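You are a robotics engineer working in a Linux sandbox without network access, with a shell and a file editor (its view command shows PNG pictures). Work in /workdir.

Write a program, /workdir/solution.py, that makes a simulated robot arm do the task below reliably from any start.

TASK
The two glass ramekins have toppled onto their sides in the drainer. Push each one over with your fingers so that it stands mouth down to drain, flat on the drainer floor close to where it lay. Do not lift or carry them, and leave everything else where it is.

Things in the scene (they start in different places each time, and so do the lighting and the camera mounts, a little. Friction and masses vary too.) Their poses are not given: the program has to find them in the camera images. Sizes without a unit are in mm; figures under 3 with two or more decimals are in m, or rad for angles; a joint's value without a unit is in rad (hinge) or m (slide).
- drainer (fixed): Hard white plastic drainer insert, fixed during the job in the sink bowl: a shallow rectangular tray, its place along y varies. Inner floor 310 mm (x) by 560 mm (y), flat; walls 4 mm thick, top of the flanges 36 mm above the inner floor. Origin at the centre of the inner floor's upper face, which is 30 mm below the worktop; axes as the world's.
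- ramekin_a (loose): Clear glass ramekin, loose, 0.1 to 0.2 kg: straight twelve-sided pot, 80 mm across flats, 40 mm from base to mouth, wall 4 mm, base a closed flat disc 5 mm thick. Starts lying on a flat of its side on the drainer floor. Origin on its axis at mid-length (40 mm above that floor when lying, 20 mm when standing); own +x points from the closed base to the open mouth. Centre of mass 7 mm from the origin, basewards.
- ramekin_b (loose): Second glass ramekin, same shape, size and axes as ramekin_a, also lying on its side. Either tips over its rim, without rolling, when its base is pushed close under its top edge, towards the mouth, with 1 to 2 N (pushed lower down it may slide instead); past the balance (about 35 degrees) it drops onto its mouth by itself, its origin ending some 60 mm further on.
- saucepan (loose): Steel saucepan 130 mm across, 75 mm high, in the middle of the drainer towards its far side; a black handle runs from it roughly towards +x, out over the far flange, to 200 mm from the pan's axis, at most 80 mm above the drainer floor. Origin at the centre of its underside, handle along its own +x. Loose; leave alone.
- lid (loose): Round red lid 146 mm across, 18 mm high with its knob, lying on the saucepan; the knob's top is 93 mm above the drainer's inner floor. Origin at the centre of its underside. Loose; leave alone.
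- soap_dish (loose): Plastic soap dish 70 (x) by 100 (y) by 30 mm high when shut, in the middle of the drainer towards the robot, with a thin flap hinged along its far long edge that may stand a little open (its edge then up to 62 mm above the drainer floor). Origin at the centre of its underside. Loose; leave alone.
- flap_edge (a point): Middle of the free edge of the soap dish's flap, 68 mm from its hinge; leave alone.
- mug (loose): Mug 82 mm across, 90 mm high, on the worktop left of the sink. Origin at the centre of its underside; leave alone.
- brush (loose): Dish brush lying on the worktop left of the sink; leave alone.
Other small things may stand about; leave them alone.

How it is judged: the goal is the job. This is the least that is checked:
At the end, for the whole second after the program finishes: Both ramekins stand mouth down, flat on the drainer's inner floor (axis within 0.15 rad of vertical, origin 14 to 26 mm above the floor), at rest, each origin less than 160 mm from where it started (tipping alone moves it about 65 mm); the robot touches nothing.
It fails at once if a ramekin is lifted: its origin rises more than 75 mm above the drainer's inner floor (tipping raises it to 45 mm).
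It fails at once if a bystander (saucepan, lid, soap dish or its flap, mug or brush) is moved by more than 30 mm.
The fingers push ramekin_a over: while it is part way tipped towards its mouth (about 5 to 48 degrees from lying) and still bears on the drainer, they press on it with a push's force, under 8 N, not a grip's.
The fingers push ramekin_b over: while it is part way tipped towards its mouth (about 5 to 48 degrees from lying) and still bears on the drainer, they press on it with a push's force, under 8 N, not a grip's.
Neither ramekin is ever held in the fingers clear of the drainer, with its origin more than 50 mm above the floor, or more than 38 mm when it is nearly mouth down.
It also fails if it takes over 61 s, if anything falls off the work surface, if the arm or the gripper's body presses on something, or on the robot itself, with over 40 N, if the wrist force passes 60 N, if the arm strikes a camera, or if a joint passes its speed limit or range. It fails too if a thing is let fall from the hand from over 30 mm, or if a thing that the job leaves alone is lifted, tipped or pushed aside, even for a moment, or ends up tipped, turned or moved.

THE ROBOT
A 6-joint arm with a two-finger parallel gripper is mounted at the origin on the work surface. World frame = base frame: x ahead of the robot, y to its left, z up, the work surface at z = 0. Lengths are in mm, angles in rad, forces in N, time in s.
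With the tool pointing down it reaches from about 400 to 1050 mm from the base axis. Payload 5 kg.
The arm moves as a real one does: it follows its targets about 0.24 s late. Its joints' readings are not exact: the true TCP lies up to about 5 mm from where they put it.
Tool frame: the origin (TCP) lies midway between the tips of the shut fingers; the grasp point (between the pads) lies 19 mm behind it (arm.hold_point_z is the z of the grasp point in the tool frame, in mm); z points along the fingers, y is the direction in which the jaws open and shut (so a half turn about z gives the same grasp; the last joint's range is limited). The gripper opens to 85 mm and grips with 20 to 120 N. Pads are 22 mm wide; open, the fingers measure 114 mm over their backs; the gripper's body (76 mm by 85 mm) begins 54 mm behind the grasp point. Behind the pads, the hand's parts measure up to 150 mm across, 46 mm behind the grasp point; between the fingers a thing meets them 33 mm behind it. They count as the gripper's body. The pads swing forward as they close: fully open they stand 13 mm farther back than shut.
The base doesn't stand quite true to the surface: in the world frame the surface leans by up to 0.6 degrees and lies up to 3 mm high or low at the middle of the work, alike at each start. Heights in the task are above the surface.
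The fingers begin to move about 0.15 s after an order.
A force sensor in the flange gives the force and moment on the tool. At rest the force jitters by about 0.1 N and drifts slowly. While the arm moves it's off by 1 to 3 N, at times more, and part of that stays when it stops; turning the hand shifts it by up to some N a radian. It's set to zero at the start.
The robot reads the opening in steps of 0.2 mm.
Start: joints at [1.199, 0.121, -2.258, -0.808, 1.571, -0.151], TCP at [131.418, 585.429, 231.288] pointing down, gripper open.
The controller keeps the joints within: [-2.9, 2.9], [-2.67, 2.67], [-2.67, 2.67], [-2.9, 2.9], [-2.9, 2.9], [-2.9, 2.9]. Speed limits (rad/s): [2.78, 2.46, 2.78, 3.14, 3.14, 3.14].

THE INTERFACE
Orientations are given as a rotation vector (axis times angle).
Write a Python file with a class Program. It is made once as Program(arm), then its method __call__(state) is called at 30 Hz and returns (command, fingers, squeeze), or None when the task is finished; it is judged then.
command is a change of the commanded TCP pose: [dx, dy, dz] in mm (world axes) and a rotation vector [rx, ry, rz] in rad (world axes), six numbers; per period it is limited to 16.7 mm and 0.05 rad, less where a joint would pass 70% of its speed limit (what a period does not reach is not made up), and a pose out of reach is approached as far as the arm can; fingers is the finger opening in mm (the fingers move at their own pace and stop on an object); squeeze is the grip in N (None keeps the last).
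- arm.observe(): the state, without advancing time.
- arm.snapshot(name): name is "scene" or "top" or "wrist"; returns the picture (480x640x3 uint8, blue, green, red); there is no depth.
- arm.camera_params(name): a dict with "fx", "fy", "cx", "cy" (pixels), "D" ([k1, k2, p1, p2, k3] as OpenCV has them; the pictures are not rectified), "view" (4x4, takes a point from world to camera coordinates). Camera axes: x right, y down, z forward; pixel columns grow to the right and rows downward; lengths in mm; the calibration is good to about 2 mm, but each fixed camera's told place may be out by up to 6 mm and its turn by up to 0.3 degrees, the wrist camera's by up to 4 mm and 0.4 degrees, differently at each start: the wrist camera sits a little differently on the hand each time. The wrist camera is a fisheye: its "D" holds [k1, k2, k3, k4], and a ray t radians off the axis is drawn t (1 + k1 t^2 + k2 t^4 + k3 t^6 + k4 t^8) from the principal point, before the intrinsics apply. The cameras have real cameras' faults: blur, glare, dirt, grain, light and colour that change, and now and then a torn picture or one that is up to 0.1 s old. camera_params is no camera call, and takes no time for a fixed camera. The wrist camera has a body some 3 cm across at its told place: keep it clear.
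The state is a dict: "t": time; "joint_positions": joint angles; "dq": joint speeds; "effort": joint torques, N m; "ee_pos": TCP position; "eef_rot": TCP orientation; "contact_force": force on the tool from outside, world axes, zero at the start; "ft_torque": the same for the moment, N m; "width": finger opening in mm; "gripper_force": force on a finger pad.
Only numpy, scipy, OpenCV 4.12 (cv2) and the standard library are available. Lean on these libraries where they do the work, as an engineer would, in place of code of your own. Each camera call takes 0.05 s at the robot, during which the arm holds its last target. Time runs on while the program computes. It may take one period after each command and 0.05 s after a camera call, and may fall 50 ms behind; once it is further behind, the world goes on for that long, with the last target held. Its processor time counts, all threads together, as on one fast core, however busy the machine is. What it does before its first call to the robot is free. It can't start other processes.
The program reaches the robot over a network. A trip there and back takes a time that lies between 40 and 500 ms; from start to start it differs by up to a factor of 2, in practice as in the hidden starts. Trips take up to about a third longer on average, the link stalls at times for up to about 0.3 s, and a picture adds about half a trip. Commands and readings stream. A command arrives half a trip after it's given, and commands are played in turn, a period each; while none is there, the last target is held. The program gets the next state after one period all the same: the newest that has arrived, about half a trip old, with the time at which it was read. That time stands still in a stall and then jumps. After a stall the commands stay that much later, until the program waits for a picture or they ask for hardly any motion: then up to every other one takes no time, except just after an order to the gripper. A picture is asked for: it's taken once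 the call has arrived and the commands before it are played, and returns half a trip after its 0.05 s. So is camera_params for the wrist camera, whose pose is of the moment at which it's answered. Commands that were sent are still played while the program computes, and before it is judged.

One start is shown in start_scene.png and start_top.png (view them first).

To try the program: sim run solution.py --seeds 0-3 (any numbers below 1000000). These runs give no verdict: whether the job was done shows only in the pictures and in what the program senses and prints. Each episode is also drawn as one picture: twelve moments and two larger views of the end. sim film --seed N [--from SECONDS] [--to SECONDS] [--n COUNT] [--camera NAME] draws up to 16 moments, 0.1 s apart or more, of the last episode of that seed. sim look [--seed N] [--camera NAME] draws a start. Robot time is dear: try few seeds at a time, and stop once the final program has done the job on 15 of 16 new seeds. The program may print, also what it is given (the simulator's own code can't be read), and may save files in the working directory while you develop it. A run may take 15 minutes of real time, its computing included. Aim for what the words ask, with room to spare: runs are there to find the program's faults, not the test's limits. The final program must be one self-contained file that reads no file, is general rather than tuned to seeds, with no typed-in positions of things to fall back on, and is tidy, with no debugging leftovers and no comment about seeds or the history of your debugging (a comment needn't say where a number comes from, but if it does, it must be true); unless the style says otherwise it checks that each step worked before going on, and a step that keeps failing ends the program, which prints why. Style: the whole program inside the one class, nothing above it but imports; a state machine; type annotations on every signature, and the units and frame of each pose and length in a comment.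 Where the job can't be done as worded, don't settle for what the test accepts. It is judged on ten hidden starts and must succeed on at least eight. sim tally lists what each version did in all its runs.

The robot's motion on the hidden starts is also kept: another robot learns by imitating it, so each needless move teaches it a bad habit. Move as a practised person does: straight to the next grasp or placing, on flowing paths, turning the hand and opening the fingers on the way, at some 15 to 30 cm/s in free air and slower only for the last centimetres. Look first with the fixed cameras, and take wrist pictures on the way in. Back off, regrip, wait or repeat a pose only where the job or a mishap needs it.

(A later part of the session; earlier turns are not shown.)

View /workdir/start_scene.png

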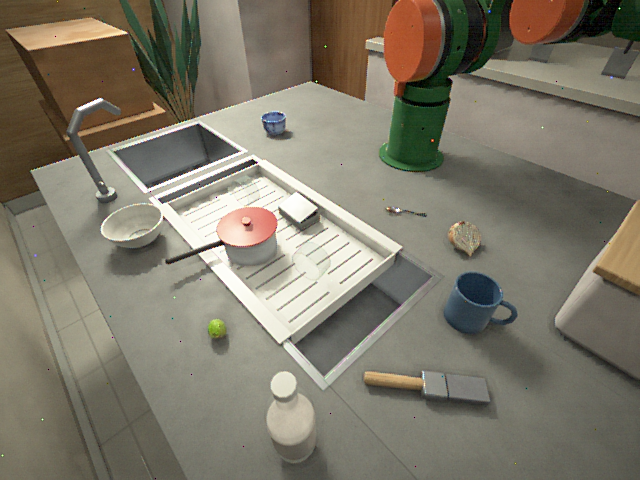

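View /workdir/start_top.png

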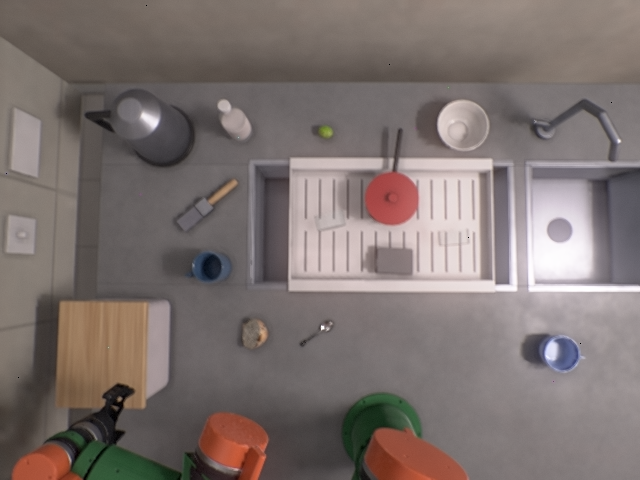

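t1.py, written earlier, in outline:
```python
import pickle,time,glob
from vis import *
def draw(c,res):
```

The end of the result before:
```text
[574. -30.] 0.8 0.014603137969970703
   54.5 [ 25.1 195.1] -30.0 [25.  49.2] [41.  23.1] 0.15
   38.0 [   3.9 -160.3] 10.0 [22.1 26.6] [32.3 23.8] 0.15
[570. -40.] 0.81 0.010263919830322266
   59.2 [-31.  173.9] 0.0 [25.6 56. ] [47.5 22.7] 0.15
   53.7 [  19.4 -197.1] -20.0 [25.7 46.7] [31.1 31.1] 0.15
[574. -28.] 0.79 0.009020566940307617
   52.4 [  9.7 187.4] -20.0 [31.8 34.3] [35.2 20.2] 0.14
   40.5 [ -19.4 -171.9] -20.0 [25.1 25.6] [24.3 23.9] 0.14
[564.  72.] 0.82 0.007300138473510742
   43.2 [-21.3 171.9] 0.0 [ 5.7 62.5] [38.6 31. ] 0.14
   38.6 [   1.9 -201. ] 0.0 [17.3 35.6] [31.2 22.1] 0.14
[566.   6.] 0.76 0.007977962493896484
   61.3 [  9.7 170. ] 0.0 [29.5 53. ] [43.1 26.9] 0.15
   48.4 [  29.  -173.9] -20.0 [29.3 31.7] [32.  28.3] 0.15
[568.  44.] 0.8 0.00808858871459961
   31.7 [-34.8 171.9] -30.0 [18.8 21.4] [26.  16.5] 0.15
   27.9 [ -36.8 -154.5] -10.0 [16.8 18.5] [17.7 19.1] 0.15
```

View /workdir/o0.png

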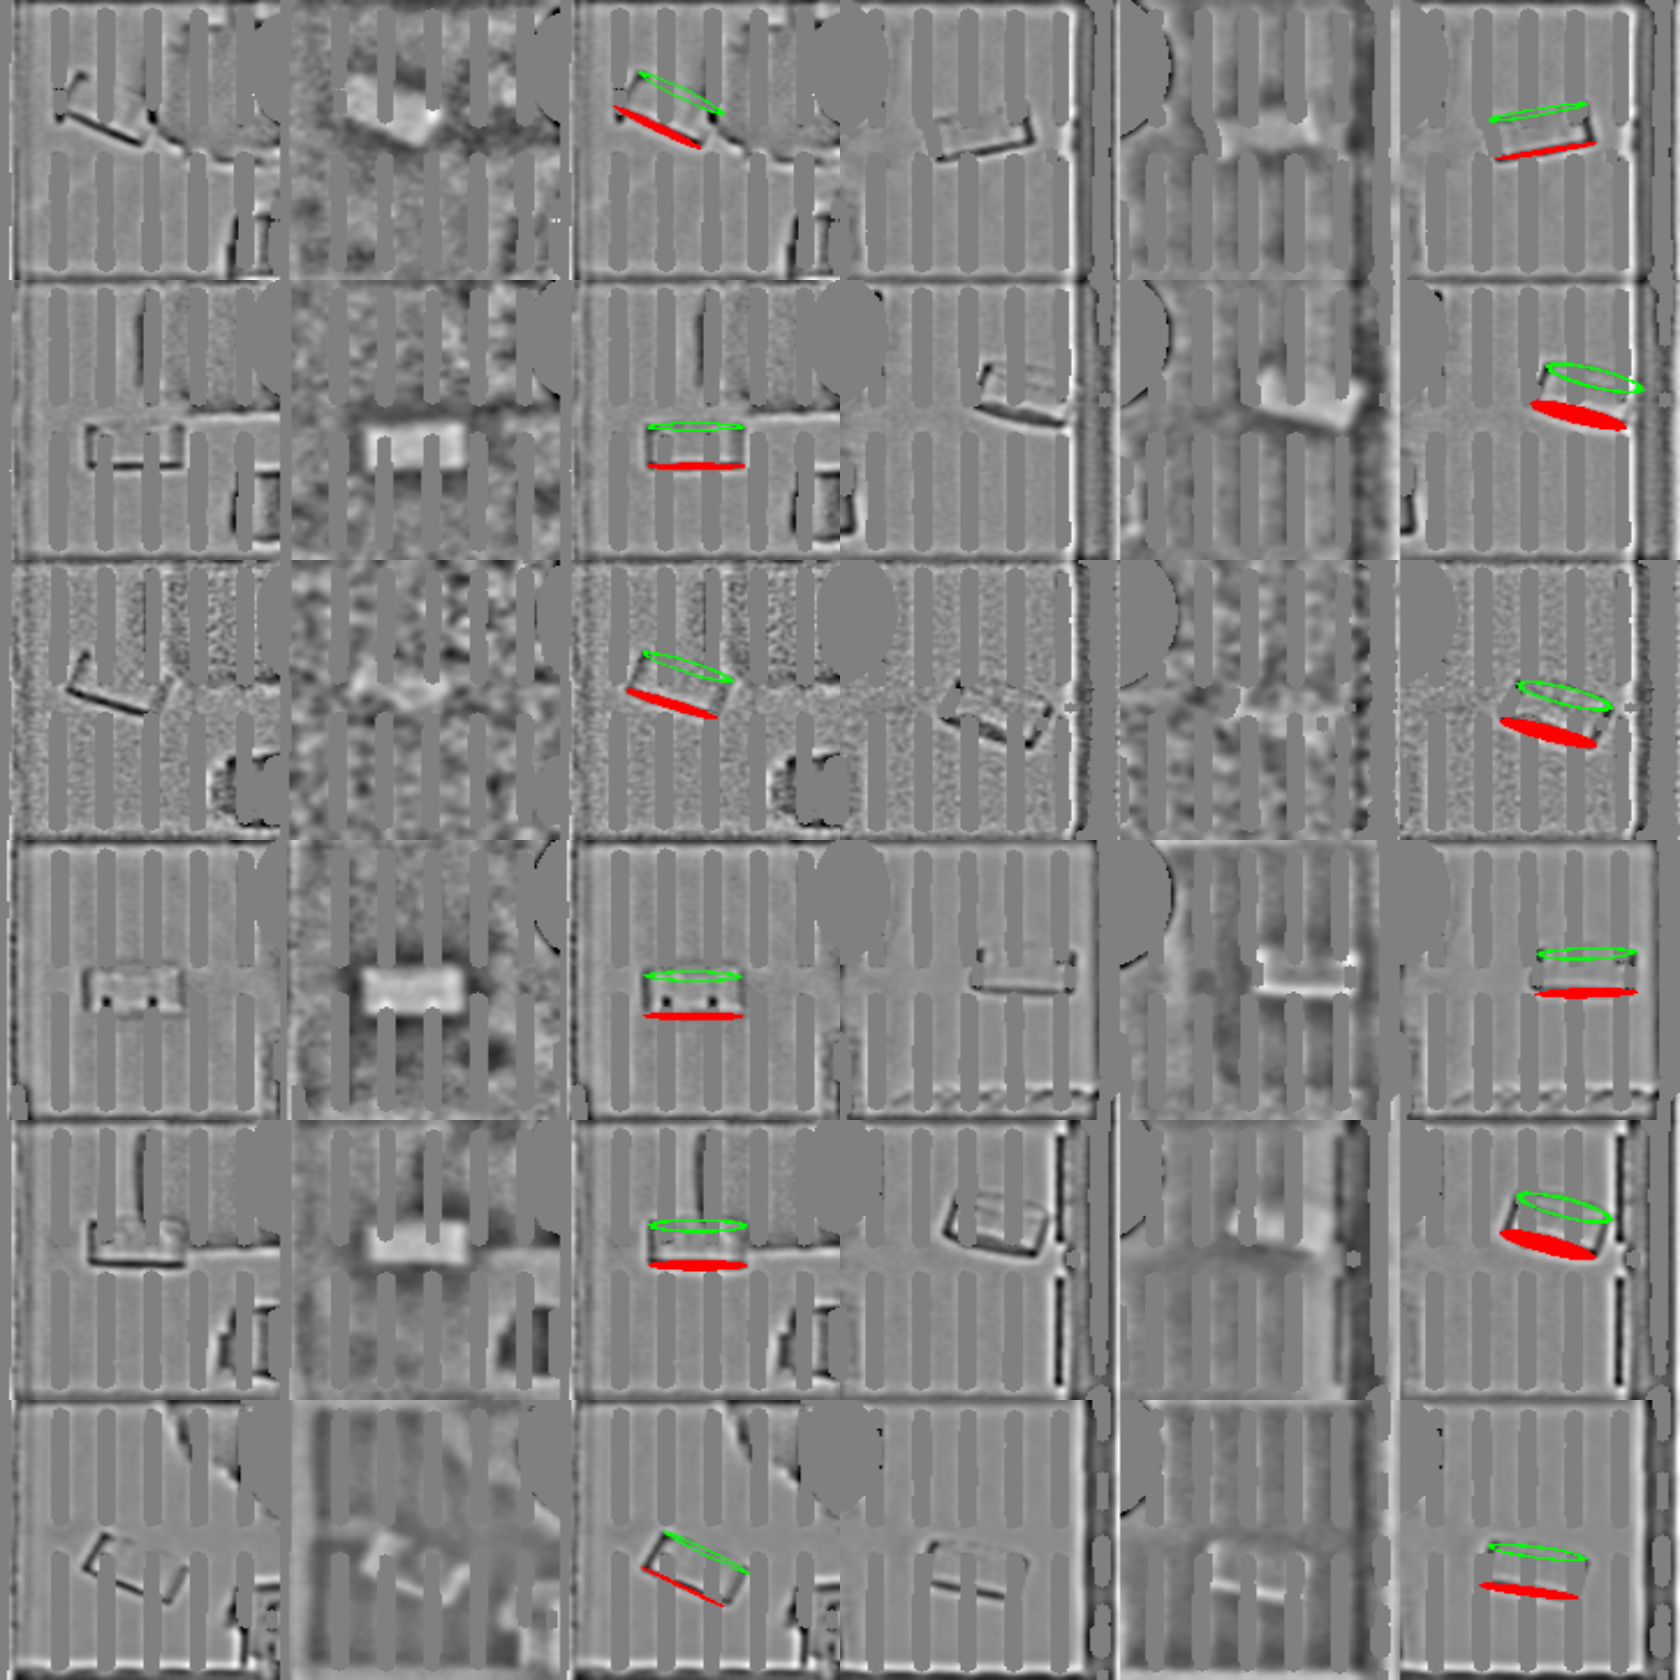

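```bash
cd /workdir; cat > t2.py <<'E'
from t1 import *
def refine(c,p,y,blur,reach):
    best=None
    for stepy in (8,4,2,1):
        rs=[V._match(c,p,rz(y+np.radians(a)),reach,blur)[:3]+(y+np.radians(a),) for a in (-stepy,0,stepy)]
        s,p,pp,y=max(rs,key=lambda r:r[0]);reach=6
    return s,p,y,pp
rows=[]
for k in range(4):
    d=pickle.load(open(f'd2/p{k}.pkl','rb'));im=np.mean(d['top'][:2],0)
    ctr,sc=V._drainer(V._map(im,d['top_p'],0,(650,0),(350,550),2.,-30))
    for si,sg in enumerate((1,-1)):
        p=np.r_[ctr+[0,sg*170],10]
        b,_,_=search(V._cues(V._map(im,d['top_p'],0,p,(145,120),2.,-30),2.5),p,75,2.5);print(k,b[1],np.degrees(b[2]))
        r=[]
        for w in d['w'][3*si:3*si+3]:
            t=time.time();im2=cv2.medianBlur(w[0][0],3)
            fz=V._floor(V._map(im2,w[1],1,p,(110,100),1.,-30))
            q=np.r_[b[1][:2],fz+40]
            c=V._cues(V._map(im2,w[1],1,q,(100,100),1.,fz),1.5)
            a=refine(c,q,b[2],1.5,25);f=refine(c,a[1],a[2]+np.pi,1.5,12)
            print('    ',np.array([fz,a[0],f[0]]),a[1],np.degrees(a[2]).round(),np.array(a[3]),np.array(f[3]),round(time.time()-t,2))
            r.append(cv2.resize(draw(c,a),(630,210)))
        rows.append(np.hstack(r))
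cv2.imwrite('o0.png',np.vstack(rows))
E
python3 t2.py
```

View /workdir/o0.png

```text
0 [539.  135.8  10. ] 0.0
     [-33.1  48.7  38.9] [535.5 137.6   6.9] 1.0 [23.8 41.6] [14.3 41. ] 0.15
     [-34.   62.3  42.8] [536.5 139.3   6. ] 0.0 [36.5 42.9] [18.3 40.8] 0.15
     [-34.4  42.9  34.1] [536.5 140.1   5.6] 0.0 [22.6 33.8] [13.9 33.6] 0.15
0 [ 589.4 -237.1   10. ] -20.0
     [-30.8  65.   38.5] [ 588.5 -229.2    9.2] -19.0 [42.4 37.5] [19.4 31.9] 0.15
     [-33.6  53.6  39.8] [ 589.4 -227.6    6.4] -19.0 [28.1 42.5] [15.1 41.3] 0.15
     [-29.3  61.9  39.3] [ 591.  -229.5   10.7] -19.0 [36.4 42.6] [15.1 40.3] 0.15
1 [599.1 165.1  10. ] -29.999999999999996
     [-33.3  38.5  18.6] [591.2 163.4   6.7] -28.0 [27.8 17.8] [ 8.3 17.1] 0.15
     [-34.   30.1  18.3] [592.2 164.3   6. ] -27.0 [19.6 17.4] [ 7.9 17.4] 0.15
     [-33.5  28.3  20.8] [592.3 164.3   6.5] -27.0 [18.3 16.6] [10.6 17. ] 0.16
1 [ 577.9 -190.3   10. ] 10.0
     [-31.3  47.   20.9] [ 570.9 -188.6    8.7] 12.0 [40.2 11.3] [14.2 11. ] 0.15
     [-33.9  43.   23.5] [ 571.8 -186.9    6.1] 13.0 [36.7 10.4] [13.8 16.2] 0.15
     [-30.4  30.9  20.4] [ 572.8 -187.8    9.6] 12.0 [27.3  6.1] [15.9  7.5] 0.16
2 [583.7 159.4  10. ] -20.0
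     [-34.9  59.7  32.2] [573.1 157.7   5.1] -19.0 [39.8 33.2] [13.3 31.5] 0.15
     [-36.1  60.2  37.3] [574.2 159.4   3.9] -20.0 [37.5 37.9] [15.5 36.4] 0.15
     [-35.7  54.8  40.4] [574.3 160.3   4.3] -20.0 [33.6 35.3] [20.3 33.5] 0.16
2 [ 554.6 -201.9   10. ] -20.0
     [-32.8  49.8  34.2] [ 549.4 -198.4    7.2] -25.0 [29.6 33.6] [15.1 31.8] 0.16
     [-36.2  61.2  38.1] [ 549.5 -195.8    3.8] -25.0 [36.6 41. ] [14.9 38.8] 0.16
     [-33.5  52.   40.5] [ 550.4 -195.9    6.5] -25.0 [32.9 31.8] [22.6 29.8] 0.16
3 [542.7 243.9  10. ] 0.0
     [-35.3  27.5  25.8] [547.1 238.7   4.7] -2.0 [ 6.1 35.6] [ 6.5 32.2] 0.15
     [-35.8  42.9  31.4] [552.2 241.3   4.2] 2.0 [16.8 43.5] [ 6.9 40.9] 0.16
     [-32.4  40.8  28.9] [553.8 241.4   7.6] 2.0 [17.9 38.2] [ 8.6 33.8] 0.16
3 [ 565.9 -127.    10. ] -10.0
     [-31.   47.2  29.2] [ 571.2 -132.3    9. ] -6.0 [29.8 29. ] [14.3 24.9] 0.15
     [-34.3  55.   32.7] [ 572.  -129.6    5.7] -5.0 [36.  31.7] [12.7 33.5] 0.16
     [-32.   48.1  35.2] [ 573.6 -130.4    8. ] -5.0 [32.6 25.7] [18.6 27.7] 0.15
```

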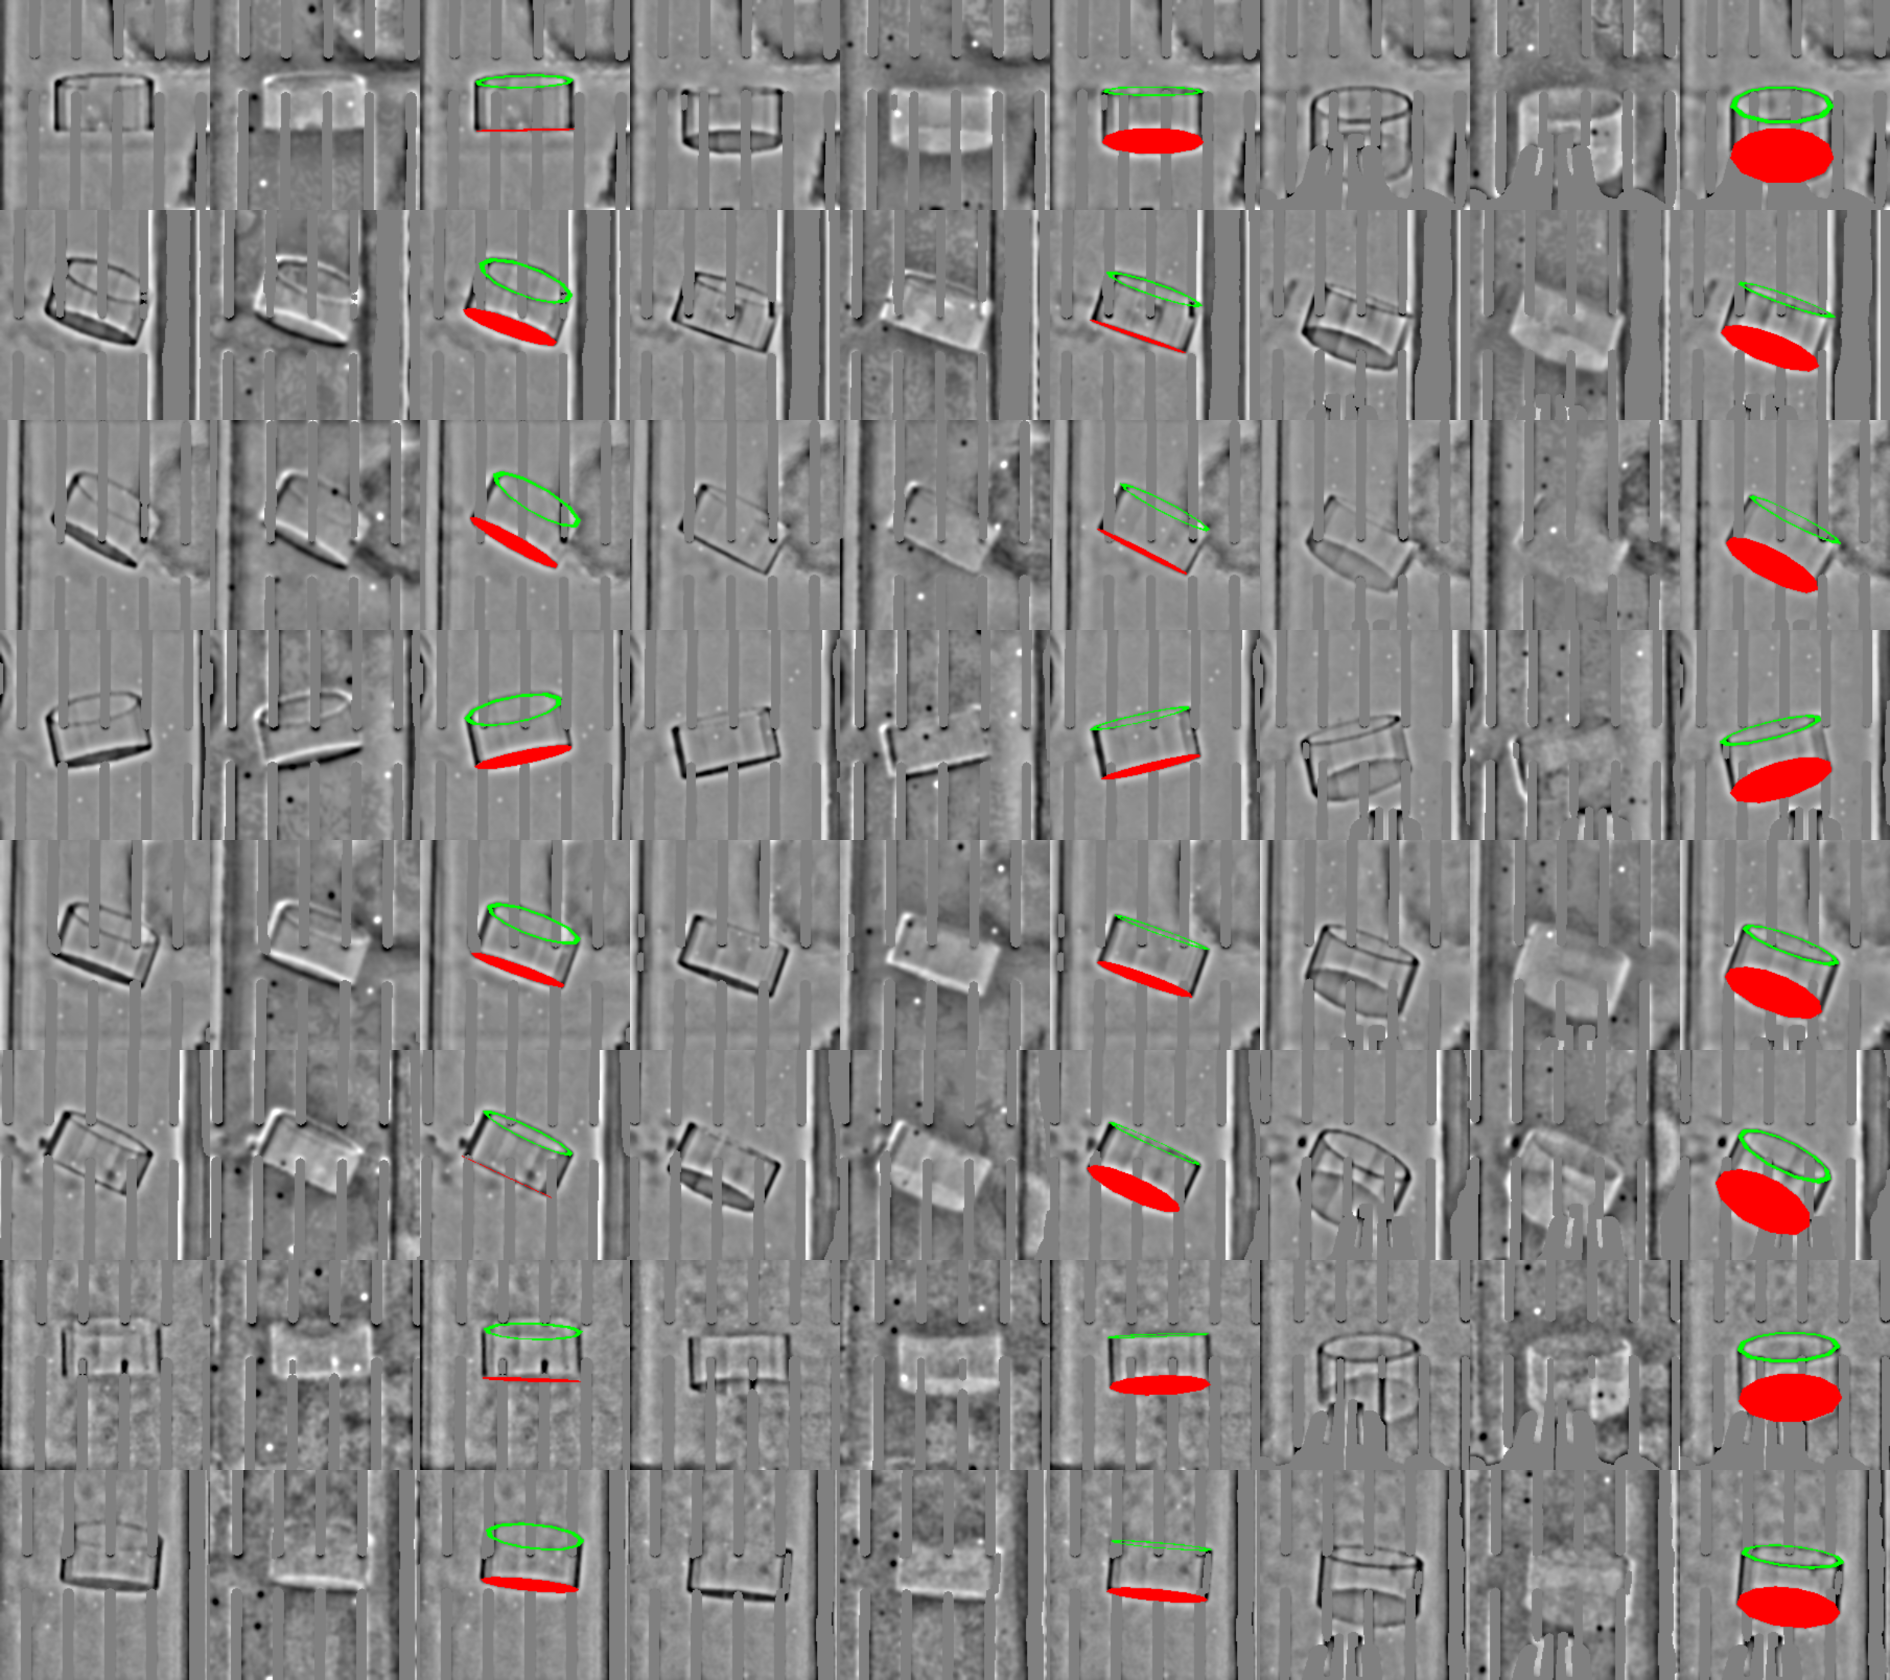

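```bash
cd /workdir; cat > solution.py <<'E'
from enum import Enum, auto
from typing import Any, Callable, Generator, NamedTuple, Optional, Sequence

import cv2
import numpy as np
from scipy.spatial.transform import Rotation


class Program:
    """Tips two glass ramekins onto their mouths with a push of the fingertips.

    The top camera finds the drainer and both ramekins. For each, the hand comes in above its base,
    refines the pose with the wrist camera, drops behind the base, pushes along the arc that the
    base describes about the rim, rises, and checks that the ramekin stands.

    Lengths are in mm, angles in rad, times in s and forces in N; positions are in the world frame
    unless a comment says otherwise. A hand pose is [x, y, z, yaw]: the TCP, pointing down, and the
    heading of the tool's x axis, on which side the wrist camera sits.
    """

    class Step(Enum):
        SURVEY = auto()
        APPROACH = auto()
        AIM = auto()
        PUSH = auto()
        CHECK = auto()
        FINISHED = auto()

    class FloorMap(NamedTuple):
        """A picture projected onto the drainer floor; rows run along world x, columns along y."""
        eye: np.ndarray     # camera centre, mm, world
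        corner: np.ndarray  # place of pixel (0, 0), mm, world; its z is the floor's
        step: float         # mm per pixel
        log: np.ndarray     # log of blue, green and red

    class Cues(NamedTuple):
        """What gives glass away in a floor map, scaled by the local contrast."""
        floor: "Program.FloorMap"
        blur: float         # the picture's blur on the floor, mm
        dark: np.ndarray    # darker than its surroundings
        tint: np.ndarray    # more blue-green than its surroundings
        valid: np.ndarray   # 0 on slots and opaque things, else 1

    class Fit(NamedTuple):
        """A ramekin pose and how well a picture bears it out."""
        score: float
        origin: np.ndarray  # mm, world
        heading: float      # rad about world z: where the mouth points, or pointed, when lying

    Command = tuple[np.ndarray, float, float]
    Motion = Generator[Command, None, bool]
    Action = Generator[Command, None, Step]

    # Drainer, in its own frame (axes as the world's).
    FLOOR_Z = -30.0                 # nominal height of the inner floor, mm, world
    SLOT_PITCH = 40.0               # mm along y
    SLOT_COUNT = 13                 # per row
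    SLOT_ROW_X = 75.0               # the two rows' centres lie this far either side, mm
    SLOT_LENGTH = 112.0             # mm along x
    FREE_Y = 170.0                  # middle of the free floor either side of the pan, mm

    # Ramekin, in its own frame, mm.
    RADIUS = 40.0                   # axis to a flat
    LENGTH = 40.0
    WALL = 4.0
    BASE = 5.0

    # Hand and motion.
    PERIOD = 1 / 30                 # s
    OPENING = 10.0                  # mm; two fingertips a little apart keep the base square
    SQUEEZE = 20.0                  # N; nothing is gripped
    PAD_HALF_WIDTH = 11.0           # TCP to the pushing edge of the pads, mm along tool x
    RUN_UP = 18.0                   # gap between pads and base on the way down, mm
    PUSH_HEIGHT = 69.0              # where the fingertips meet the base, mm above the floor
    PUSH_ANGLE = 0.85               # rad of tilt to follow; the balance is at 0.6
    VIEW_HEIGHT = 118.0             # TCP for wrist pictures, mm above the floor
    CRUISE_HEIGHT = 170.0           # TCP between places, mm above the floor
    FREE_SPEED = 280.0              # mm/s
    NEAR_SPEED = 150.0              # mm/s
    PUSH_SPEED = 60.0               # mm/s
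    ACCELERATION = 700.0            # mm/s^2
    TURN_LEVER = 200.0              # mm of path that one rad of yaw counts as
    FORCE_LIMIT = 8.0               # N of change during a push

    # Acceptance.
    MIN_DRAINER_SCORE = 0.5
    MIN_SCORE = 22.0                # for a ramekin to count as seen
    MIN_END_MARGIN = 4.0            # by which base-first must beat mouth-first, or the reverse
    MAX_LOOKS = 4                   # per step
    MAX_PUSHES = 3                  # per ramekin

    def __init__(self, arm: Any) -> None:
        cv2.setNumThreads(1)
        self.arm = arm
        self.state = arm.observe()
        self.top_camera = arm.camera_params("top")
        self.wrist_camera = arm.camera_params("wrist")
        tool = self._tool_frame(self.state)
        self.tool_to_camera = self.wrist_camera["view"] @ tool  # 4x4, mm
        self.pose = np.append(tool[:3, 3], np.arctan2(tool[1, 0], tool[0, 0]))  # commanded hand pose
        self.todo: list[Program.Fit] = []   # lying ramekins, the one in hand first
        self.looks = 0
        self.pushes = 0
        self.machine = self._run()

    def __call__(self, state: dict[str, Any]) -> Optional[Command]:
        self.state = state
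        return next(self.machine, None)

    # ------------------------------------------------------------------ state machine

    def _run(self) -> Generator[Command, None, None]:
        actions: dict[Program.Step, Callable[[], Program.Action]] = {
            self.Step.SURVEY: self._survey,
            self.Step.APPROACH: self._approach,
            self.Step.AIM: self._aim,
            self.Step.PUSH: self._push,
            self.Step.CHECK: self._check,
        }
        step = self.Step.SURVEY
        while step is not self.Step.FINISHED:
            step = yield from actions[step]()

    def _give_up(self, reason: str) -> Step:
        print(f"Stopped: {reason}.")
        return self.Step.FINISHED

    def _look_again(self, step: Step, reason: str) -> Step:
        """Goes to `step` for another picture, unless too many have been of no use."""
        self.looks += 1
        return step if self.looks < self.MAX_LOOKS else self._give_up(reason)

    def _survey(self) -> Action:
        """Finds the drainer, and a ramekin either side of the pan, with the top camera."""
        picture = np.mean([self.arm.snapshot("top") for _ in range(2)], axis=0)
        in_reach = self._floor_map(picture, self.top_camera, np.array([650.0, 0.0, self.FLOOR_Z]),
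                                   (400.0, 600.0), 2.0)
        centre, score = self._find_drainer(in_reach)
        yield self._hold()
        if score < self.MIN_DRAINER_SCORE:
            return self._look_again(self.Step.SURVEY, "the top camera does not show the drainer")
        fits = []
        for side in (1, -1):
            middle = centre + [0.0, side * self.FREE_Y, 0.0]
            cues = self._cues(self._floor_map(picture, self.top_camera, middle, (145.0, 120.0), 2.0), 2.5)
            fits.append(self._search(cues, middle, 75.0))
        if min(fit.score for fit in fits) < self.MIN_SCORE and self.looks == 0:
            return self._look_again(self.Step.SURVEY, "the top camera does not show both ramekins")
        self.todo = sorted(fits, key=lambda fit: np.linalg.norm(fit.origin - self.pose[:3]))
        self.looks = 0
        return self.Step.APPROACH

    def _approach(self) -> Action:
        """Brings the hand above and just behind the ramekin, over everything in between."""
        goal = self._view_pose(self.todo[0], self.LENGTH / 2 + self.PAD_HALF_WIDTH + self.RUN_UP)
        route = [goal]
        if np.linalg.norm(goal[:2] - self.pose[:2]) > 150.0:
            route = [self.pose + share * (goal - self.pose) for share in (0.25, 0.75)] + route
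            for via in route[:2]:
                via[2] = max(self.pose[2], self.FLOOR_Z + self.CRUISE_HEIGHT)
        yield from self._travel(route, [self.FREE_SPEED] * len(route), 150.0)
        return self.Step.AIM

    def _aim(self) -> Action:
        """Measures the ramekin's pose, and which end is its base, with the wrist camera."""
        if not (yield from self._settle()):
            return self._give_up("the hand did not reach its place above the ramekin")
        guess = self.todo[0]
        cues = self._wrist_cues(guess.origin)
        fit = self._refine(cues, guess, 25.0)
        if fit.score < self.MIN_SCORE:
            fit = self._search(cues, guess.origin, 70.0)
        if fit.score < self.MIN_SCORE:
            return self._look_again(self.Step.AIM, "the wrist camera does not show a lying ramekin")
        turned = self._refine(cues, fit._replace(heading=fit.heading + np.pi), 10.0, (0.0,))
        self.todo[0] = turned if turned.score > fit.score else fit
        if np.linalg.norm(fit.origin[:2] - guess.origin[:2]) > 30.0:
            return self._look_again(self.Step.APPROACH, "the ramekin is not where it was just seen")
        if abs(fit.score - turned.score) < self.MIN_END_MARGIN:
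            return self._look_again(self.Step.APPROACH, "the ramekin's base can't be told from its mouth")
        self.looks = 0
        return self.Step.PUSH

    def _push(self) -> Action:
        """Drops behind the base, tips the ramekin past its balance, and rises, in one motion."""
        fit = self.todo[0]
        self.pushes += 1
        yaw = self._hand_yaw(fit.heading)
        rim = fit.origin + self._direction(fit.heading) * self.LENGTH / 2 - [0.0, 0.0, self.RADIUS]

        def fingertips(ahead: float, up: float) -> np.ndarray:
            """Hand pose with the pads' pushing edge so many mm ahead of and above the pivot."""
            edge = rim + self._direction(fit.heading) * (ahead - self.PAD_HALF_WIDTH)
            return np.append(edge + [0.0, 0.0, up], yaw)

        # Following one point of the base keeps the pads from dragging it down, which makes it slide.
        arc = [fingertips(self.PUSH_HEIGHT * np.sin(tilt) - self.LENGTH * np.cos(tilt),
                          self.PUSH_HEIGHT * np.cos(tilt) + self.LENGTH * np.sin(tilt))
               for tilt in np.linspace(0.0, self.PUSH_ANGLE, 6)]
        behind = -self.LENGTH - self.RUN_UP
        descent = [fingertips(behind, self.VIEW_HEIGHT - 15.0), fingertips(behind, self.PUSH_HEIGHT - 2.0)]
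        above = self._view_pose(self._tipped(fit), 25.0)
        route = descent + arc + [above]
        speeds = [self.NEAR_SPEED] * len(descent) + [self.PUSH_SPEED] * len(arc) + [self.NEAR_SPEED]
        if not (yield from self._travel(route, speeds, 12.0, self.FORCE_LIMIT)):
            print("The push met too much force; rising to look.")
            clear = np.array([*self.pose[:2], above[2], yaw])
            yield from self._travel([clear, above], [self.NEAR_SPEED] * 2, 12.0)
        return self.Step.CHECK

    def _check(self) -> Action:
        """Sees with the wrist camera whether the ramekin stands; if it still lies, aims again."""
        if not (yield from self._settle()):
            return self._give_up("the hand did not rise clear of the ramekin")
        before = self.todo[0]
        expected = self._tipped(before)
        cues = self._wrist_cues(expected.origin)
        standing = self._match(cues, expected, 40.0, np.pi / 2)
        standing = self._match(cues, standing, 6.0, np.pi / 2)
        lying = self._refine(cues, before._replace(origin=(before.origin + expected.origin) / 2), 45.0)
        if standing.score > max(lying.score, self.MIN_SCORE):
            self.todo.pop(0)
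            self.looks = self.pushes = 0
            if self.todo:
                return self.Step.APPROACH
            print("Both ramekins stand mouth down.")
            return self.Step.FINISHED
        if lying.score < self.MIN_SCORE:
            lying = self._search(cues, before.origin, 70.0)
        if lying.score < self.MIN_SCORE:
            return self._look_again(self.Step.CHECK, "the ramekin can't be seen after the push")
        if self.pushes >= self.MAX_PUSHES:
            return self._give_up(f"the ramekin still lies after {self.pushes} pushes")
        print("The ramekin still lies; pushing again.")
        self.todo[0] = lying
        self.looks = 0
        return self.Step.APPROACH

    # ------------------------------------------------------------------ geometry

    @staticmethod
    def _direction(heading: float) -> np.ndarray:
        """Level unit vector, world."""
        return np.array([np.cos(heading), np.sin(heading), 0.0])

    @staticmethod
    def _hand_yaw(heading: float) -> float:
        """The yaw along `heading`, or against it, that keeps the camera on the far side."""
        return (heading + np.pi / 2) % np.pi - np.pi / 2

    @staticmethod
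    def _tool_frame(state: dict[str, Any]) -> np.ndarray:
        """4x4 transform from tool to world, mm."""
        frame = np.eye(4)
        frame[:3, :3] = Rotation.from_rotvec(state["eef_rot"]).as_matrix()
        frame[:3, 3] = state["ee_pos"]
        return frame

    def _tipped(self, fit: Fit) -> Fit:
        """Where a lying ramekin's origin comes to, seen from above, once it is tipped over its rim."""
        return fit._replace(origin=fit.origin + self._direction(fit.heading) * (self.LENGTH / 2 + self.RADIUS))

    def _view_pose(self, fit: Fit, setback: float) -> np.ndarray:
        """Hand pose above a ramekin, `setback` mm short of it so that the fingers don't hide it."""
        yaw = self._hand_yaw(fit.heading)
        tcp = fit.origin - self._direction(yaw) * setback + [0.0, 0.0, self.VIEW_HEIGHT - self.RADIUS]
        return np.append(tcp, yaw)

    # ------------------------------------------------------------------ motion

    def _hold(self) -> Command:
        return np.zeros(6), self.OPENING, self.SQUEEZE

    def _trajectory(self, route: Sequence[np.ndarray], speeds: Sequence[float], blend: float) -> np.ndarray:
        """Hand poses, one per period, from the commanded pose along `route`, from rest to rest.

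        speeds[i] (mm/s) holds on the way to route[i]; corners are rounded over up to `blend` mm.
        """
        scale = np.array([1.0, 1.0, 1.0, self.TURN_LEVER])
        corners = np.array([self.pose, *route]) * scale
        u = np.linspace(0.0, 1.0, 12)[:, None]
        points, limits = [corners[0]], [speeds[0]]
        for i in range(1, len(route)):
            cuts = [leg * min(0.5, blend / (np.linalg.norm(leg) + 1e-9))
                    for leg in (corners[i - 1] - corners[i], corners[i + 1] - corners[i])]
            points += list(corners[i] + (1 - u) ** 2 * cuts[0] + u ** 2 * cuts[1])
            limits += [speeds[i - 1]] + [min(speeds[i - 1], speeds[i])] * (len(u) - 1)
        points = np.array(points + [corners[-1]])
        limits = np.array(limits + [speeds[-1]])
        along = np.append(0.0, np.cumsum(np.linalg.norm(np.diff(points, axis=0), axis=1) + 1e-6))

        s = np.linspace(0.0, along[-1], 200)  # mm along the path
        cap = limits[np.searchsorted(along, s)]
        cap[[0, -1]] = 0.0
        speed = np.sqrt(np.min(cap ** 2 + 2 * self.ACCELERATION * np.abs(s[:, None] - s), axis=1))
        times = np.append(0.0, np.cumsum(2 * np.diff(s) / (speed[1:] + speed[:-1])))
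        ticks = np.arange(1, np.ceil(times[-1] / self.PERIOD) + 1) * self.PERIOD
        reached = np.interp(ticks, times, s)
        return np.column_stack([np.interp(reached, along, column) for column in points.T]) / scale

    def _travel(self, route: Sequence[np.ndarray], speeds: Sequence[float], blend: float,
                force_limit: float = np.inf) -> Motion:
        """Moves along `route`; breaks off and returns False if the force changes by `force_limit` N."""
        resting_force = self.state["contact_force"]
        for pose in self._trajectory(route, speeds, blend):
            if np.linalg.norm(self.state["contact_force"] - resting_force) > force_limit:
                return False
            change, self.pose = pose - self.pose, pose
            yield np.array([*change[:3], 0.0, 0.0, change[3]]), self.OPENING, self.SQUEEZE
        return True

    def _settle(self) -> Motion:
        """Waits until the hand has all but caught up with its target; False if it never does."""
        for _ in range(int(3.0 / self.PERIOD)):
            if np.linalg.norm(self.state["ee_pos"] - self.pose[:3]) < 6.0:
                return True
            yield self._hold()
        return False

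    # ------------------------------------------------------------------ vision

    def _floor_map(self, picture: np.ndarray, camera: dict[str, Any], centre: np.ndarray,
                   half: tuple[float, float], step: float) -> FloorMap:
        """Projects a picture onto the level plane through `centre`, `half` mm either way in x and y."""
        corner = centre - [*half, 0.0]
        pixel_to_ray = camera["view"][:3] @ np.array(
            [[0.0, step, corner[0]], [step, 0.0, corner[1]], [0.0, 0.0, corner[2]], [0.0, 0.0, 1.0]])
        intrinsics = np.array([[camera["fx"], 0.0, camera["cx"]], [0.0, camera["fy"], camera["cy"]], [0.0, 0.0, 1.0]])
        lens = cv2.fisheye if len(camera["D"]) == 4 else cv2
        size = (int(2 * half[1] / step) + 1, int(2 * half[0] / step) + 1)
        maps = lens.initUndistortRectifyMap(intrinsics, camera["D"], np.linalg.inv(pixel_to_ray), np.eye(3),
                                            size, cv2.CV_32FC1)
        colours = cv2.remap(picture.astype(np.float32), *maps, cv2.INTER_LINEAR)
        return self.FloorMap(np.linalg.inv(camera["view"])[:3, 3], corner, step, np.log(colours + 5.0))

    @staticmethod
    def _slot_depth(floor: FloorMap) -> np.ndarray:
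        """How much darker each pixel is than its neighbours along y: large on the drainer's slots."""
        grey = cv2.blur(floor.log.mean(axis=2), (1, 5))
        return cv2.morphologyEx(grey, cv2.MORPH_BLACKHAT, np.ones((1, 2 * int(8.0 / floor.step) + 1)))

    def _slot_mask(self, floor: FloorMap) -> np.ndarray:
        depth = self._slot_depth(floor)
        mask = (depth > 0.4 * np.percentile(depth, 96)).astype(np.uint8)
        return cv2.morphologyEx(mask, cv2.MORPH_OPEN, np.ones((2 * int(5.0 / floor.step) + 1, 1)))

    def _find_drainer(self, floor: FloorMap) -> tuple[np.ndarray, float]:
        """The drainer's origin (mm, world) from its pattern of slots, and the match's correlation."""
        half = np.array([2 * self.SLOT_ROW_X, self.SLOT_COUNT * self.SLOT_PITCH / 2, 0.0])
        x, y = (np.arange(-h, h + 0.1, floor.step) for h in half[:2])
        off_slot = (y + self.SLOT_PITCH / 2) % self.SLOT_PITCH - self.SLOT_PITCH / 2
        pattern = np.outer(np.abs(np.abs(x) - self.SLOT_ROW_X) < self.SLOT_LENGTH / 2,
                           np.exp(-0.5 * (off_slot / 2.5) ** 2))
        scores = cv2.matchTemplate(np.minimum(self._slot_depth(floor), 0.3), pattern.astype(np.float32),
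                                   cv2.TM_CCOEFF_NORMED)
        _, score, _, (column, row) = cv2.minMaxLoc(scores)
        return floor.corner + half + np.array([row, column, 0.0]) * floor.step, score

    def _floor_height(self, floor: FloorMap) -> float:
        """The floor's z (mm, world) from the apparent pitch of the slots; the map's z if too few show."""
        _, labels, boxes, centres = cv2.connectedComponentsWithStats(self._slot_mask(floor))
        depth = self._slot_depth(floor).ravel()
        columns = np.indices(labels.shape)[1].ravel()
        y = np.bincount(labels.ravel(), depth * columns) / (np.bincount(labels.ravel(), depth) + 1e-9) * floor.step
        x = centres[:, 1] * floor.step
        is_slot = (boxes[:, cv2.CC_STAT_HEIGHT] * floor.step > 35.0) & (boxes[:, cv2.CC_STAT_WIDTH] * floor.step < 11.0)
        x, y = x[is_slot], y[is_slot]
        gaps = (y[:, None] - y)[np.abs(x[:, None] - x) < 30.0] / self.SLOT_PITCH
        gaps = gaps[gaps > 1.5]
        scales = gaps / np.round(gaps)
        scales = scales[np.abs(scales - 1.0) < 0.05]
        if len(scales) < 3:
            return floor.corner[2]
        return floor.eye[2] - (floor.eye[2] - floor.corner[2]) / np.median(scales)

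    def _wrist_cues(self, around: np.ndarray) -> Cues:
        """Takes a wrist picture and gives its cues about a point (mm, world), on the floor as seen."""
        picture = cv2.medianBlur(self.arm.snapshot("wrist"), 3)
        view = self.tool_to_camera @ np.linalg.inv(self._tool_frame(self.arm.observe()))
        camera = {**self.wrist_camera, "view": view}
        centre = np.array([*around[:2], self.FLOOR_Z])
        centre[2] = self._floor_height(self._floor_map(picture, camera, centre, (110.0, 110.0), 1.0))
        return self._cues(self._floor_map(picture, camera, centre, (120.0, 110.0), 1.25), 1.5)

    def _cues(self, floor: FloorMap, blur: float) -> Cues:
        """Band-passes brightness and tint, leaving out the slots and whatever is not white floor."""
        grey = floor.log.mean(axis=2)
        tint = floor.log @ np.float32([0.3, 0.7, -1.0])
        opaque = (grey < np.percentile(grey, 70) - 0.7) | (np.abs(cv2.blur(tint, (3, 3)) - np.median(tint)) > 0.15)
        margin = 2 * round(1.5 * blur / floor.step) + 1
        hidden = cv2.dilate(self._slot_mask(floor) | opaque, cv2.getStructuringElement(cv2.MORPH_ELLIPSE, (margin, margin)))
        valid = (1 - hidden).astype(np.float32)

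        def smooth(image: np.ndarray, sigma: float) -> np.ndarray:
            """Gaussian mean over the valid pixels; sigma in mm."""
            total, weight = (cv2.GaussianBlur(a, (0, 0), sigma / floor.step) for a in (image * valid, valid))
            return total / (weight + 1e-6)

        def levelled(cue: np.ndarray) -> np.ndarray:
            """Damps strong things such as shadow edges, so that they don't outvote faint glass."""
            noise = 3.0 * np.sum(np.median(np.abs(cue[valid > 0]))) + 1e-4
            return (cue * valid / np.sqrt(smooth(cue * cue, 10.0) + noise ** 2)).astype(np.float32)

        sharp = smooth(grey, 0.6 * blur)
        return self.Cues(floor, blur, levelled(smooth(sharp, 5.0) - sharp),
                         levelled(smooth(tint, blur) - smooth(tint, 20.0)), valid)

    def _render(self, floor: FloorMap, origin: np.ndarray, rotation: np.ndarray) -> tuple[np.ndarray, np.ndarray]:
        """Draws a ramekin (origin in mm, rotation matrix, world) as it would show in a floor map.

        Returns the map pixel (column, row) at the drawing's centre, and its darkness and tint.
        """
        def project(points: np.ndarray) -> np.ndarray:
            rays = points - floor.eye
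            on_floor = floor.eye + rays * (floor.corner[2] - floor.eye[2]) / rays[..., 2:]
            return ((on_floor - floor.corner) / floor.step)[..., 1::-1]

        angles = (np.arange(12) + 0.5) * np.pi / 6
        ring = np.column_stack([np.zeros(12), np.cos(angles), np.sin(angles)]) / np.cos(np.pi / 12)
        normals = (ring + np.roll(ring, -1, axis=0)) @ rotation.T / 2
        end, bore = self.LENGTH / 2, self.RADIUS - self.WALL
        rings = np.array([ring * radius + [x, 0.0, 0.0] for radius, x in
                          ((self.RADIUS, -end), (self.RADIUS, end), (bore, self.BASE - end), (bore, end))])
        centre = np.round(project(origin))
        half = int(90.0 / floor.step)
        # Drawn at twice the size, with four bits of fraction.
        corners = np.round((project(rings @ rotation.T + origin) - centre + half) * 32 + 8).astype(np.int32)
        # Layers: outer wall, inner wall, the same two by steepness, base, rim.
        layers = np.zeros((6, 4 * half + 2, 4 * half + 2), np.uint8)
        facing = normals @ (floor.eye - origin)
        for wall, in_view in enumerate((facing > self.RADIUS, facing < bore)):
            for i in np.flatnonzero(in_view):
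                near, far = corners[2 * wall:2 * wall + 2, [i, (i + 1) % 12]]
                facet = np.vstack([near, far[::-1]])
                cv2.fillConvexPoly(layers[wall], facet, 255, shift=4)
                cv2.fillConvexPoly(layers[2 + wall], facet, int(255 * (1.0 - abs(normals[i, 2]))), shift=4)
        cv2.fillConvexPoly(layers[4], corners[0], 255, shift=4)
        cv2.fillPoly(layers[5], [corners[1], corners[3]], 255, shift=4)
        layers = np.float32([cv2.resize(layer, None, fx=0.5, fy=0.5, interpolation=cv2.INTER_AREA) for layer in layers])
        # Light comes from above, so steep faces are the dark ones.
        ends = 1.0 - 0.9 * abs(rotation[2, 0])
        weights = np.float32([[0.1, 0.1, 0.7, 0.3, ends, ends], [1.0, 0.5, 0.0, 0.0, 0.5, 0.5]])
        return centre, np.tensordot(weights, layers, 1)

    def _match(self, cues: Cues, guess: Fit, reach: float, tilt: float = 0.0) -> Fit:
        """The best place within `reach` mm of a guess; tilt is 0 for lying, pi/2 for mouth down."""
        floor = cues.floor
        height = self.RADIUS * np.cos(tilt) + self.LENGTH / 2 * abs(np.sin(tilt))  # mm above the floor
        origin = np.array([*guess.origin[:2], floor.corner[2] + height])
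        centre, (dark, tint) = self._render(floor, origin, Rotation.from_euler("ZY", [guess.heading, tilt]).as_matrix())
        shift = int(reach / floor.step) + 1
        size = (len(dark) + 2 * shift,) * 2
        valid = cv2.getRectSubPix(cues.valid, size, tuple(centre))
        scores = 0.0
        for cue, drawing, fine, coarse, weight in ((cues.dark, dark, cues.blur, 5.0, 1.0),
                                                   (cues.tint, tint, 1.4 * cues.blur, 20.0, 0.6)):
            template = np.subtract(*(cv2.GaussianBlur(drawing, (0, 0), sigma / floor.step) for sigma in (fine, coarse)))
            response = cv2.matchTemplate(cv2.getRectSubPix(cue, size, tuple(centre)), template, cv2.TM_CCORR)
            energy = cv2.matchTemplate(valid, template ** 2, cv2.TM_CCORR) + 0.3 * np.sum(template ** 2)
            scores = scores + weight * floor.step * response / np.sqrt(energy)
        _, score, _, (column, row) = cv2.minMaxLoc(scores)
        parallax = 1.0 - height / (floor.eye[2] - floor.corner[2])
        return self.Fit(score, origin + np.array([row - shift, column - shift, 0.0]) * floor.step * parallax, guess.heading)

    def _refine(self, cues: Cues, guess: Fit, reach: float, turns: Sequence[float] = (0.14, 0.07, 0.035, 0.017)) -> Fit:
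        """The best lying pose near a guess, trying ever smaller `turns` (rad) of its heading."""
        for turn in turns:
            fits = [self._match(cues, guess._replace(heading=guess.heading + change), reach)
                    for change in {-turn, 0.0, turn}]
            guess, reach = max(fits, key=lambda fit: fit.score), 6.0
        return guess

    def _search(self, cues: Cues, around: np.ndarray, reach: float) -> Fit:
        """The best lying pose of any heading within `reach` mm of a point (mm, world)."""
        fits = [self._match(cues, self.Fit(0.0, around, heading), reach)
                for heading in np.linspace(-np.pi, np.pi, 30, endpoint=False)]
        return self._refine(cues, max(fits, key=lambda fit: fit.score), 12.0, (0.07, 0.035))
E
cat > devtail.py <<'E'

import pickle as _pk, os as _os, time as _tm
_Base=Program
class _Arm:
    def __init__(s,a,log): s.a=a; s.log=log
    def observe(s): return s.a.observe()
    def camera_params(s,n): return s.a.camera_params(n)
    def snapshot(s,n):
        p=s.a.snapshot(n); st=s.a.observe(); s.log['pics'].append((n,p,st))
        if n=='wrist': print('  pic t=%.2f'%st['t'],'dq %.3f'%np.abs(st['dq']).max(),st['ee_pos'].round(1))
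        return p
class Program(_Base):
    def __init__(s,arm):
        s.log={'pics':[],'traj':[],'cues':[]}
        super().__init__(_Arm(arm,s.log))
        s.log.update(top=s.top_camera,wrist=s.wrist_camera,t2c=s.tool_to_camera)
        s.depth=0
    def _wrist_cues(s,a):
        c=super()._wrist_cues(a); s.log['cues'].append((len(s.log['pics'])-1,a,s.todo[0]._asdict(),s.pushes)); print('  floor %.1f'%c.floor.corner[2]); return c
    def _w(s,n,*a):
        s.depth+=1; f=getattr(_Base,n)(s,*a); s.depth-=1
        if not s.depth: print('   ',n,'%.1f'%f.score,f.origin.round(1),'%.0f'%np.degrees(f.heading))
        return f
    def _refine(s,*a): return s._w('_refine',*a)
    def _search(s,*a): return s._w('_search',*a)
    def _match(s,*a): return s._w('_match',*a)
    def __call__(s,st):
        c=super().__call__(st)
        s.log['traj'].append(np.r_[st['t'],st['ee_pos'],st['contact_force'],s.pose,st['width']])
        if c is None:
            _os.makedirs('/workdir/logs',exist_ok=True)
            n='/workdir/logs/%d.pkl'%(_tm.time()*1000%1e9); _pk.dump(s.log,open(n,'wb')); print(n)
        return c
E
cat solution.py devtail.py > dev.py; sim run dev.py --seeds 0-1
```

```text
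seed 0: ran (10.31 s, 1.89 s of it while the program computed)
  peaks (forces smoothed over 0.04 s; joint_speed as a share of its limit): {'wrist_N': 0.85, 'joint_speed': 0.28}
  printed:
        _search 60.8 [599.1 165.1  10. ] -26
        _search 50.5 [ 577.9 -190.3   10. ] 12
      pic t=4.16 dq 0.024 [554.7 187.8  91.7]
      floor -31.0
        _refine 35.4 [592.8 164.1   9. ] -27
        _refine 21.7 [592.8 164.1   9. ] 153
      pic t=7.03 dq 0.050 [625.6 148.9  88.9]
      floor -32.5
        _match 18.2 [640.4 143.7 -12.5] -27
        _match 17.1 [641.6 143.7 -12.5] -27
        _refine 11.3 [645.  134.5   7.5] -25
        _search 13.8 [516.3 227.8   7.5] 100
      pic t=7.57 dq 0.012 [623.9 148.5  86.9]
      floor -31.7
        _match 16.8 [643.9 143.7 -11.7] -27
        _match 16.2 [643.9 143.7 -11.7] -27
        _refine 11.9 [644.9 135.6   8.3] -42
        _search 10.5 [517.6 226.6   8.3] 102
      pic t=8.10 dq 0.001 [624.1 148.5  87.5]
      floor -32.1
        _match 17.9 [642.7 143.7 -12.1] -27
        _match 17.1 [642.7 143.7 -12.1] -27
        _refine 11.5 [648.1 132.4   7.9] -12
        _search 10.4 [519.6 226.6   7.9] 102
      pic t=8.62 dq 0.001 [623.9 148.5  87.4]
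      floor -32.2
        _match 18.0 [642.7 143.7 -12.2] -27
        _match 17.0 [642.7 143.7 -12.2] -27
        _refine 11.9 [648.1 132.4   7.8] -14
        _search 11.1 [519.6 226.6   7.8] 102
    Stopped: the ramekin can't be seen after the push.
    /workdir/logs/217230844.pkl
seed 1: ran (13.69 s, 0.67 s of it while the program computed)
  peaks (forces smoothed over 0.04 s; joint_speed as a share of its limit): {'wrist_N': 1.0, 'joint_speed': 0.3}
  printed:
        _search 43.6 [542.7 245.9  10. ] -2
        _search 54.7 [ 565.9 -127.    10. ] -4
      pic t=3.87 dq 0.027 [493.7 248.7  91.9]
      floor -30.5
        _refine 38.4 [554.4 241.6   9.5] 1
        _refine 28.4 [550.1 241.6   9.5] 181
      pic t=6.87 dq 0.032 [590.3 242.9  88.3]
      floor -34.9
        _match 28.7 [608.6 238.1 -14.9] 1
        _match 27.9 [608.6 238.1 -14.9] 1
        _refine 23.6 [613.1 243.2   5.1] -8
      pic t=9.29 dq 0.017 [ 518.2 -121.7   90.8]
      floor -30.9
        _refine 53.9 [ 573.4 -131.3    9.1] -6
        _refine 33.5 [ 573.4 -130.2    9.1] 174
      pic t=12.24 dq 0.043 [ 609.5 -135.    88.5]
      floor -30.0
        _match 27.9 [ 629.6 -135.3  -10. ] -6
        _match 28.1 [ 629.6 -135.3  -10. ] -6
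        _refine 19.8 [ 632.9 -137.6   10. ] -8
    Both ramekins stand mouth down.
    /workdir/logs/217232507.pkl
seed 0 drawn, picture: /workdir/pics/film_12_0.png
seed 1 drawn, picture: /workdir/pics/film_12_1.png
2 run
```

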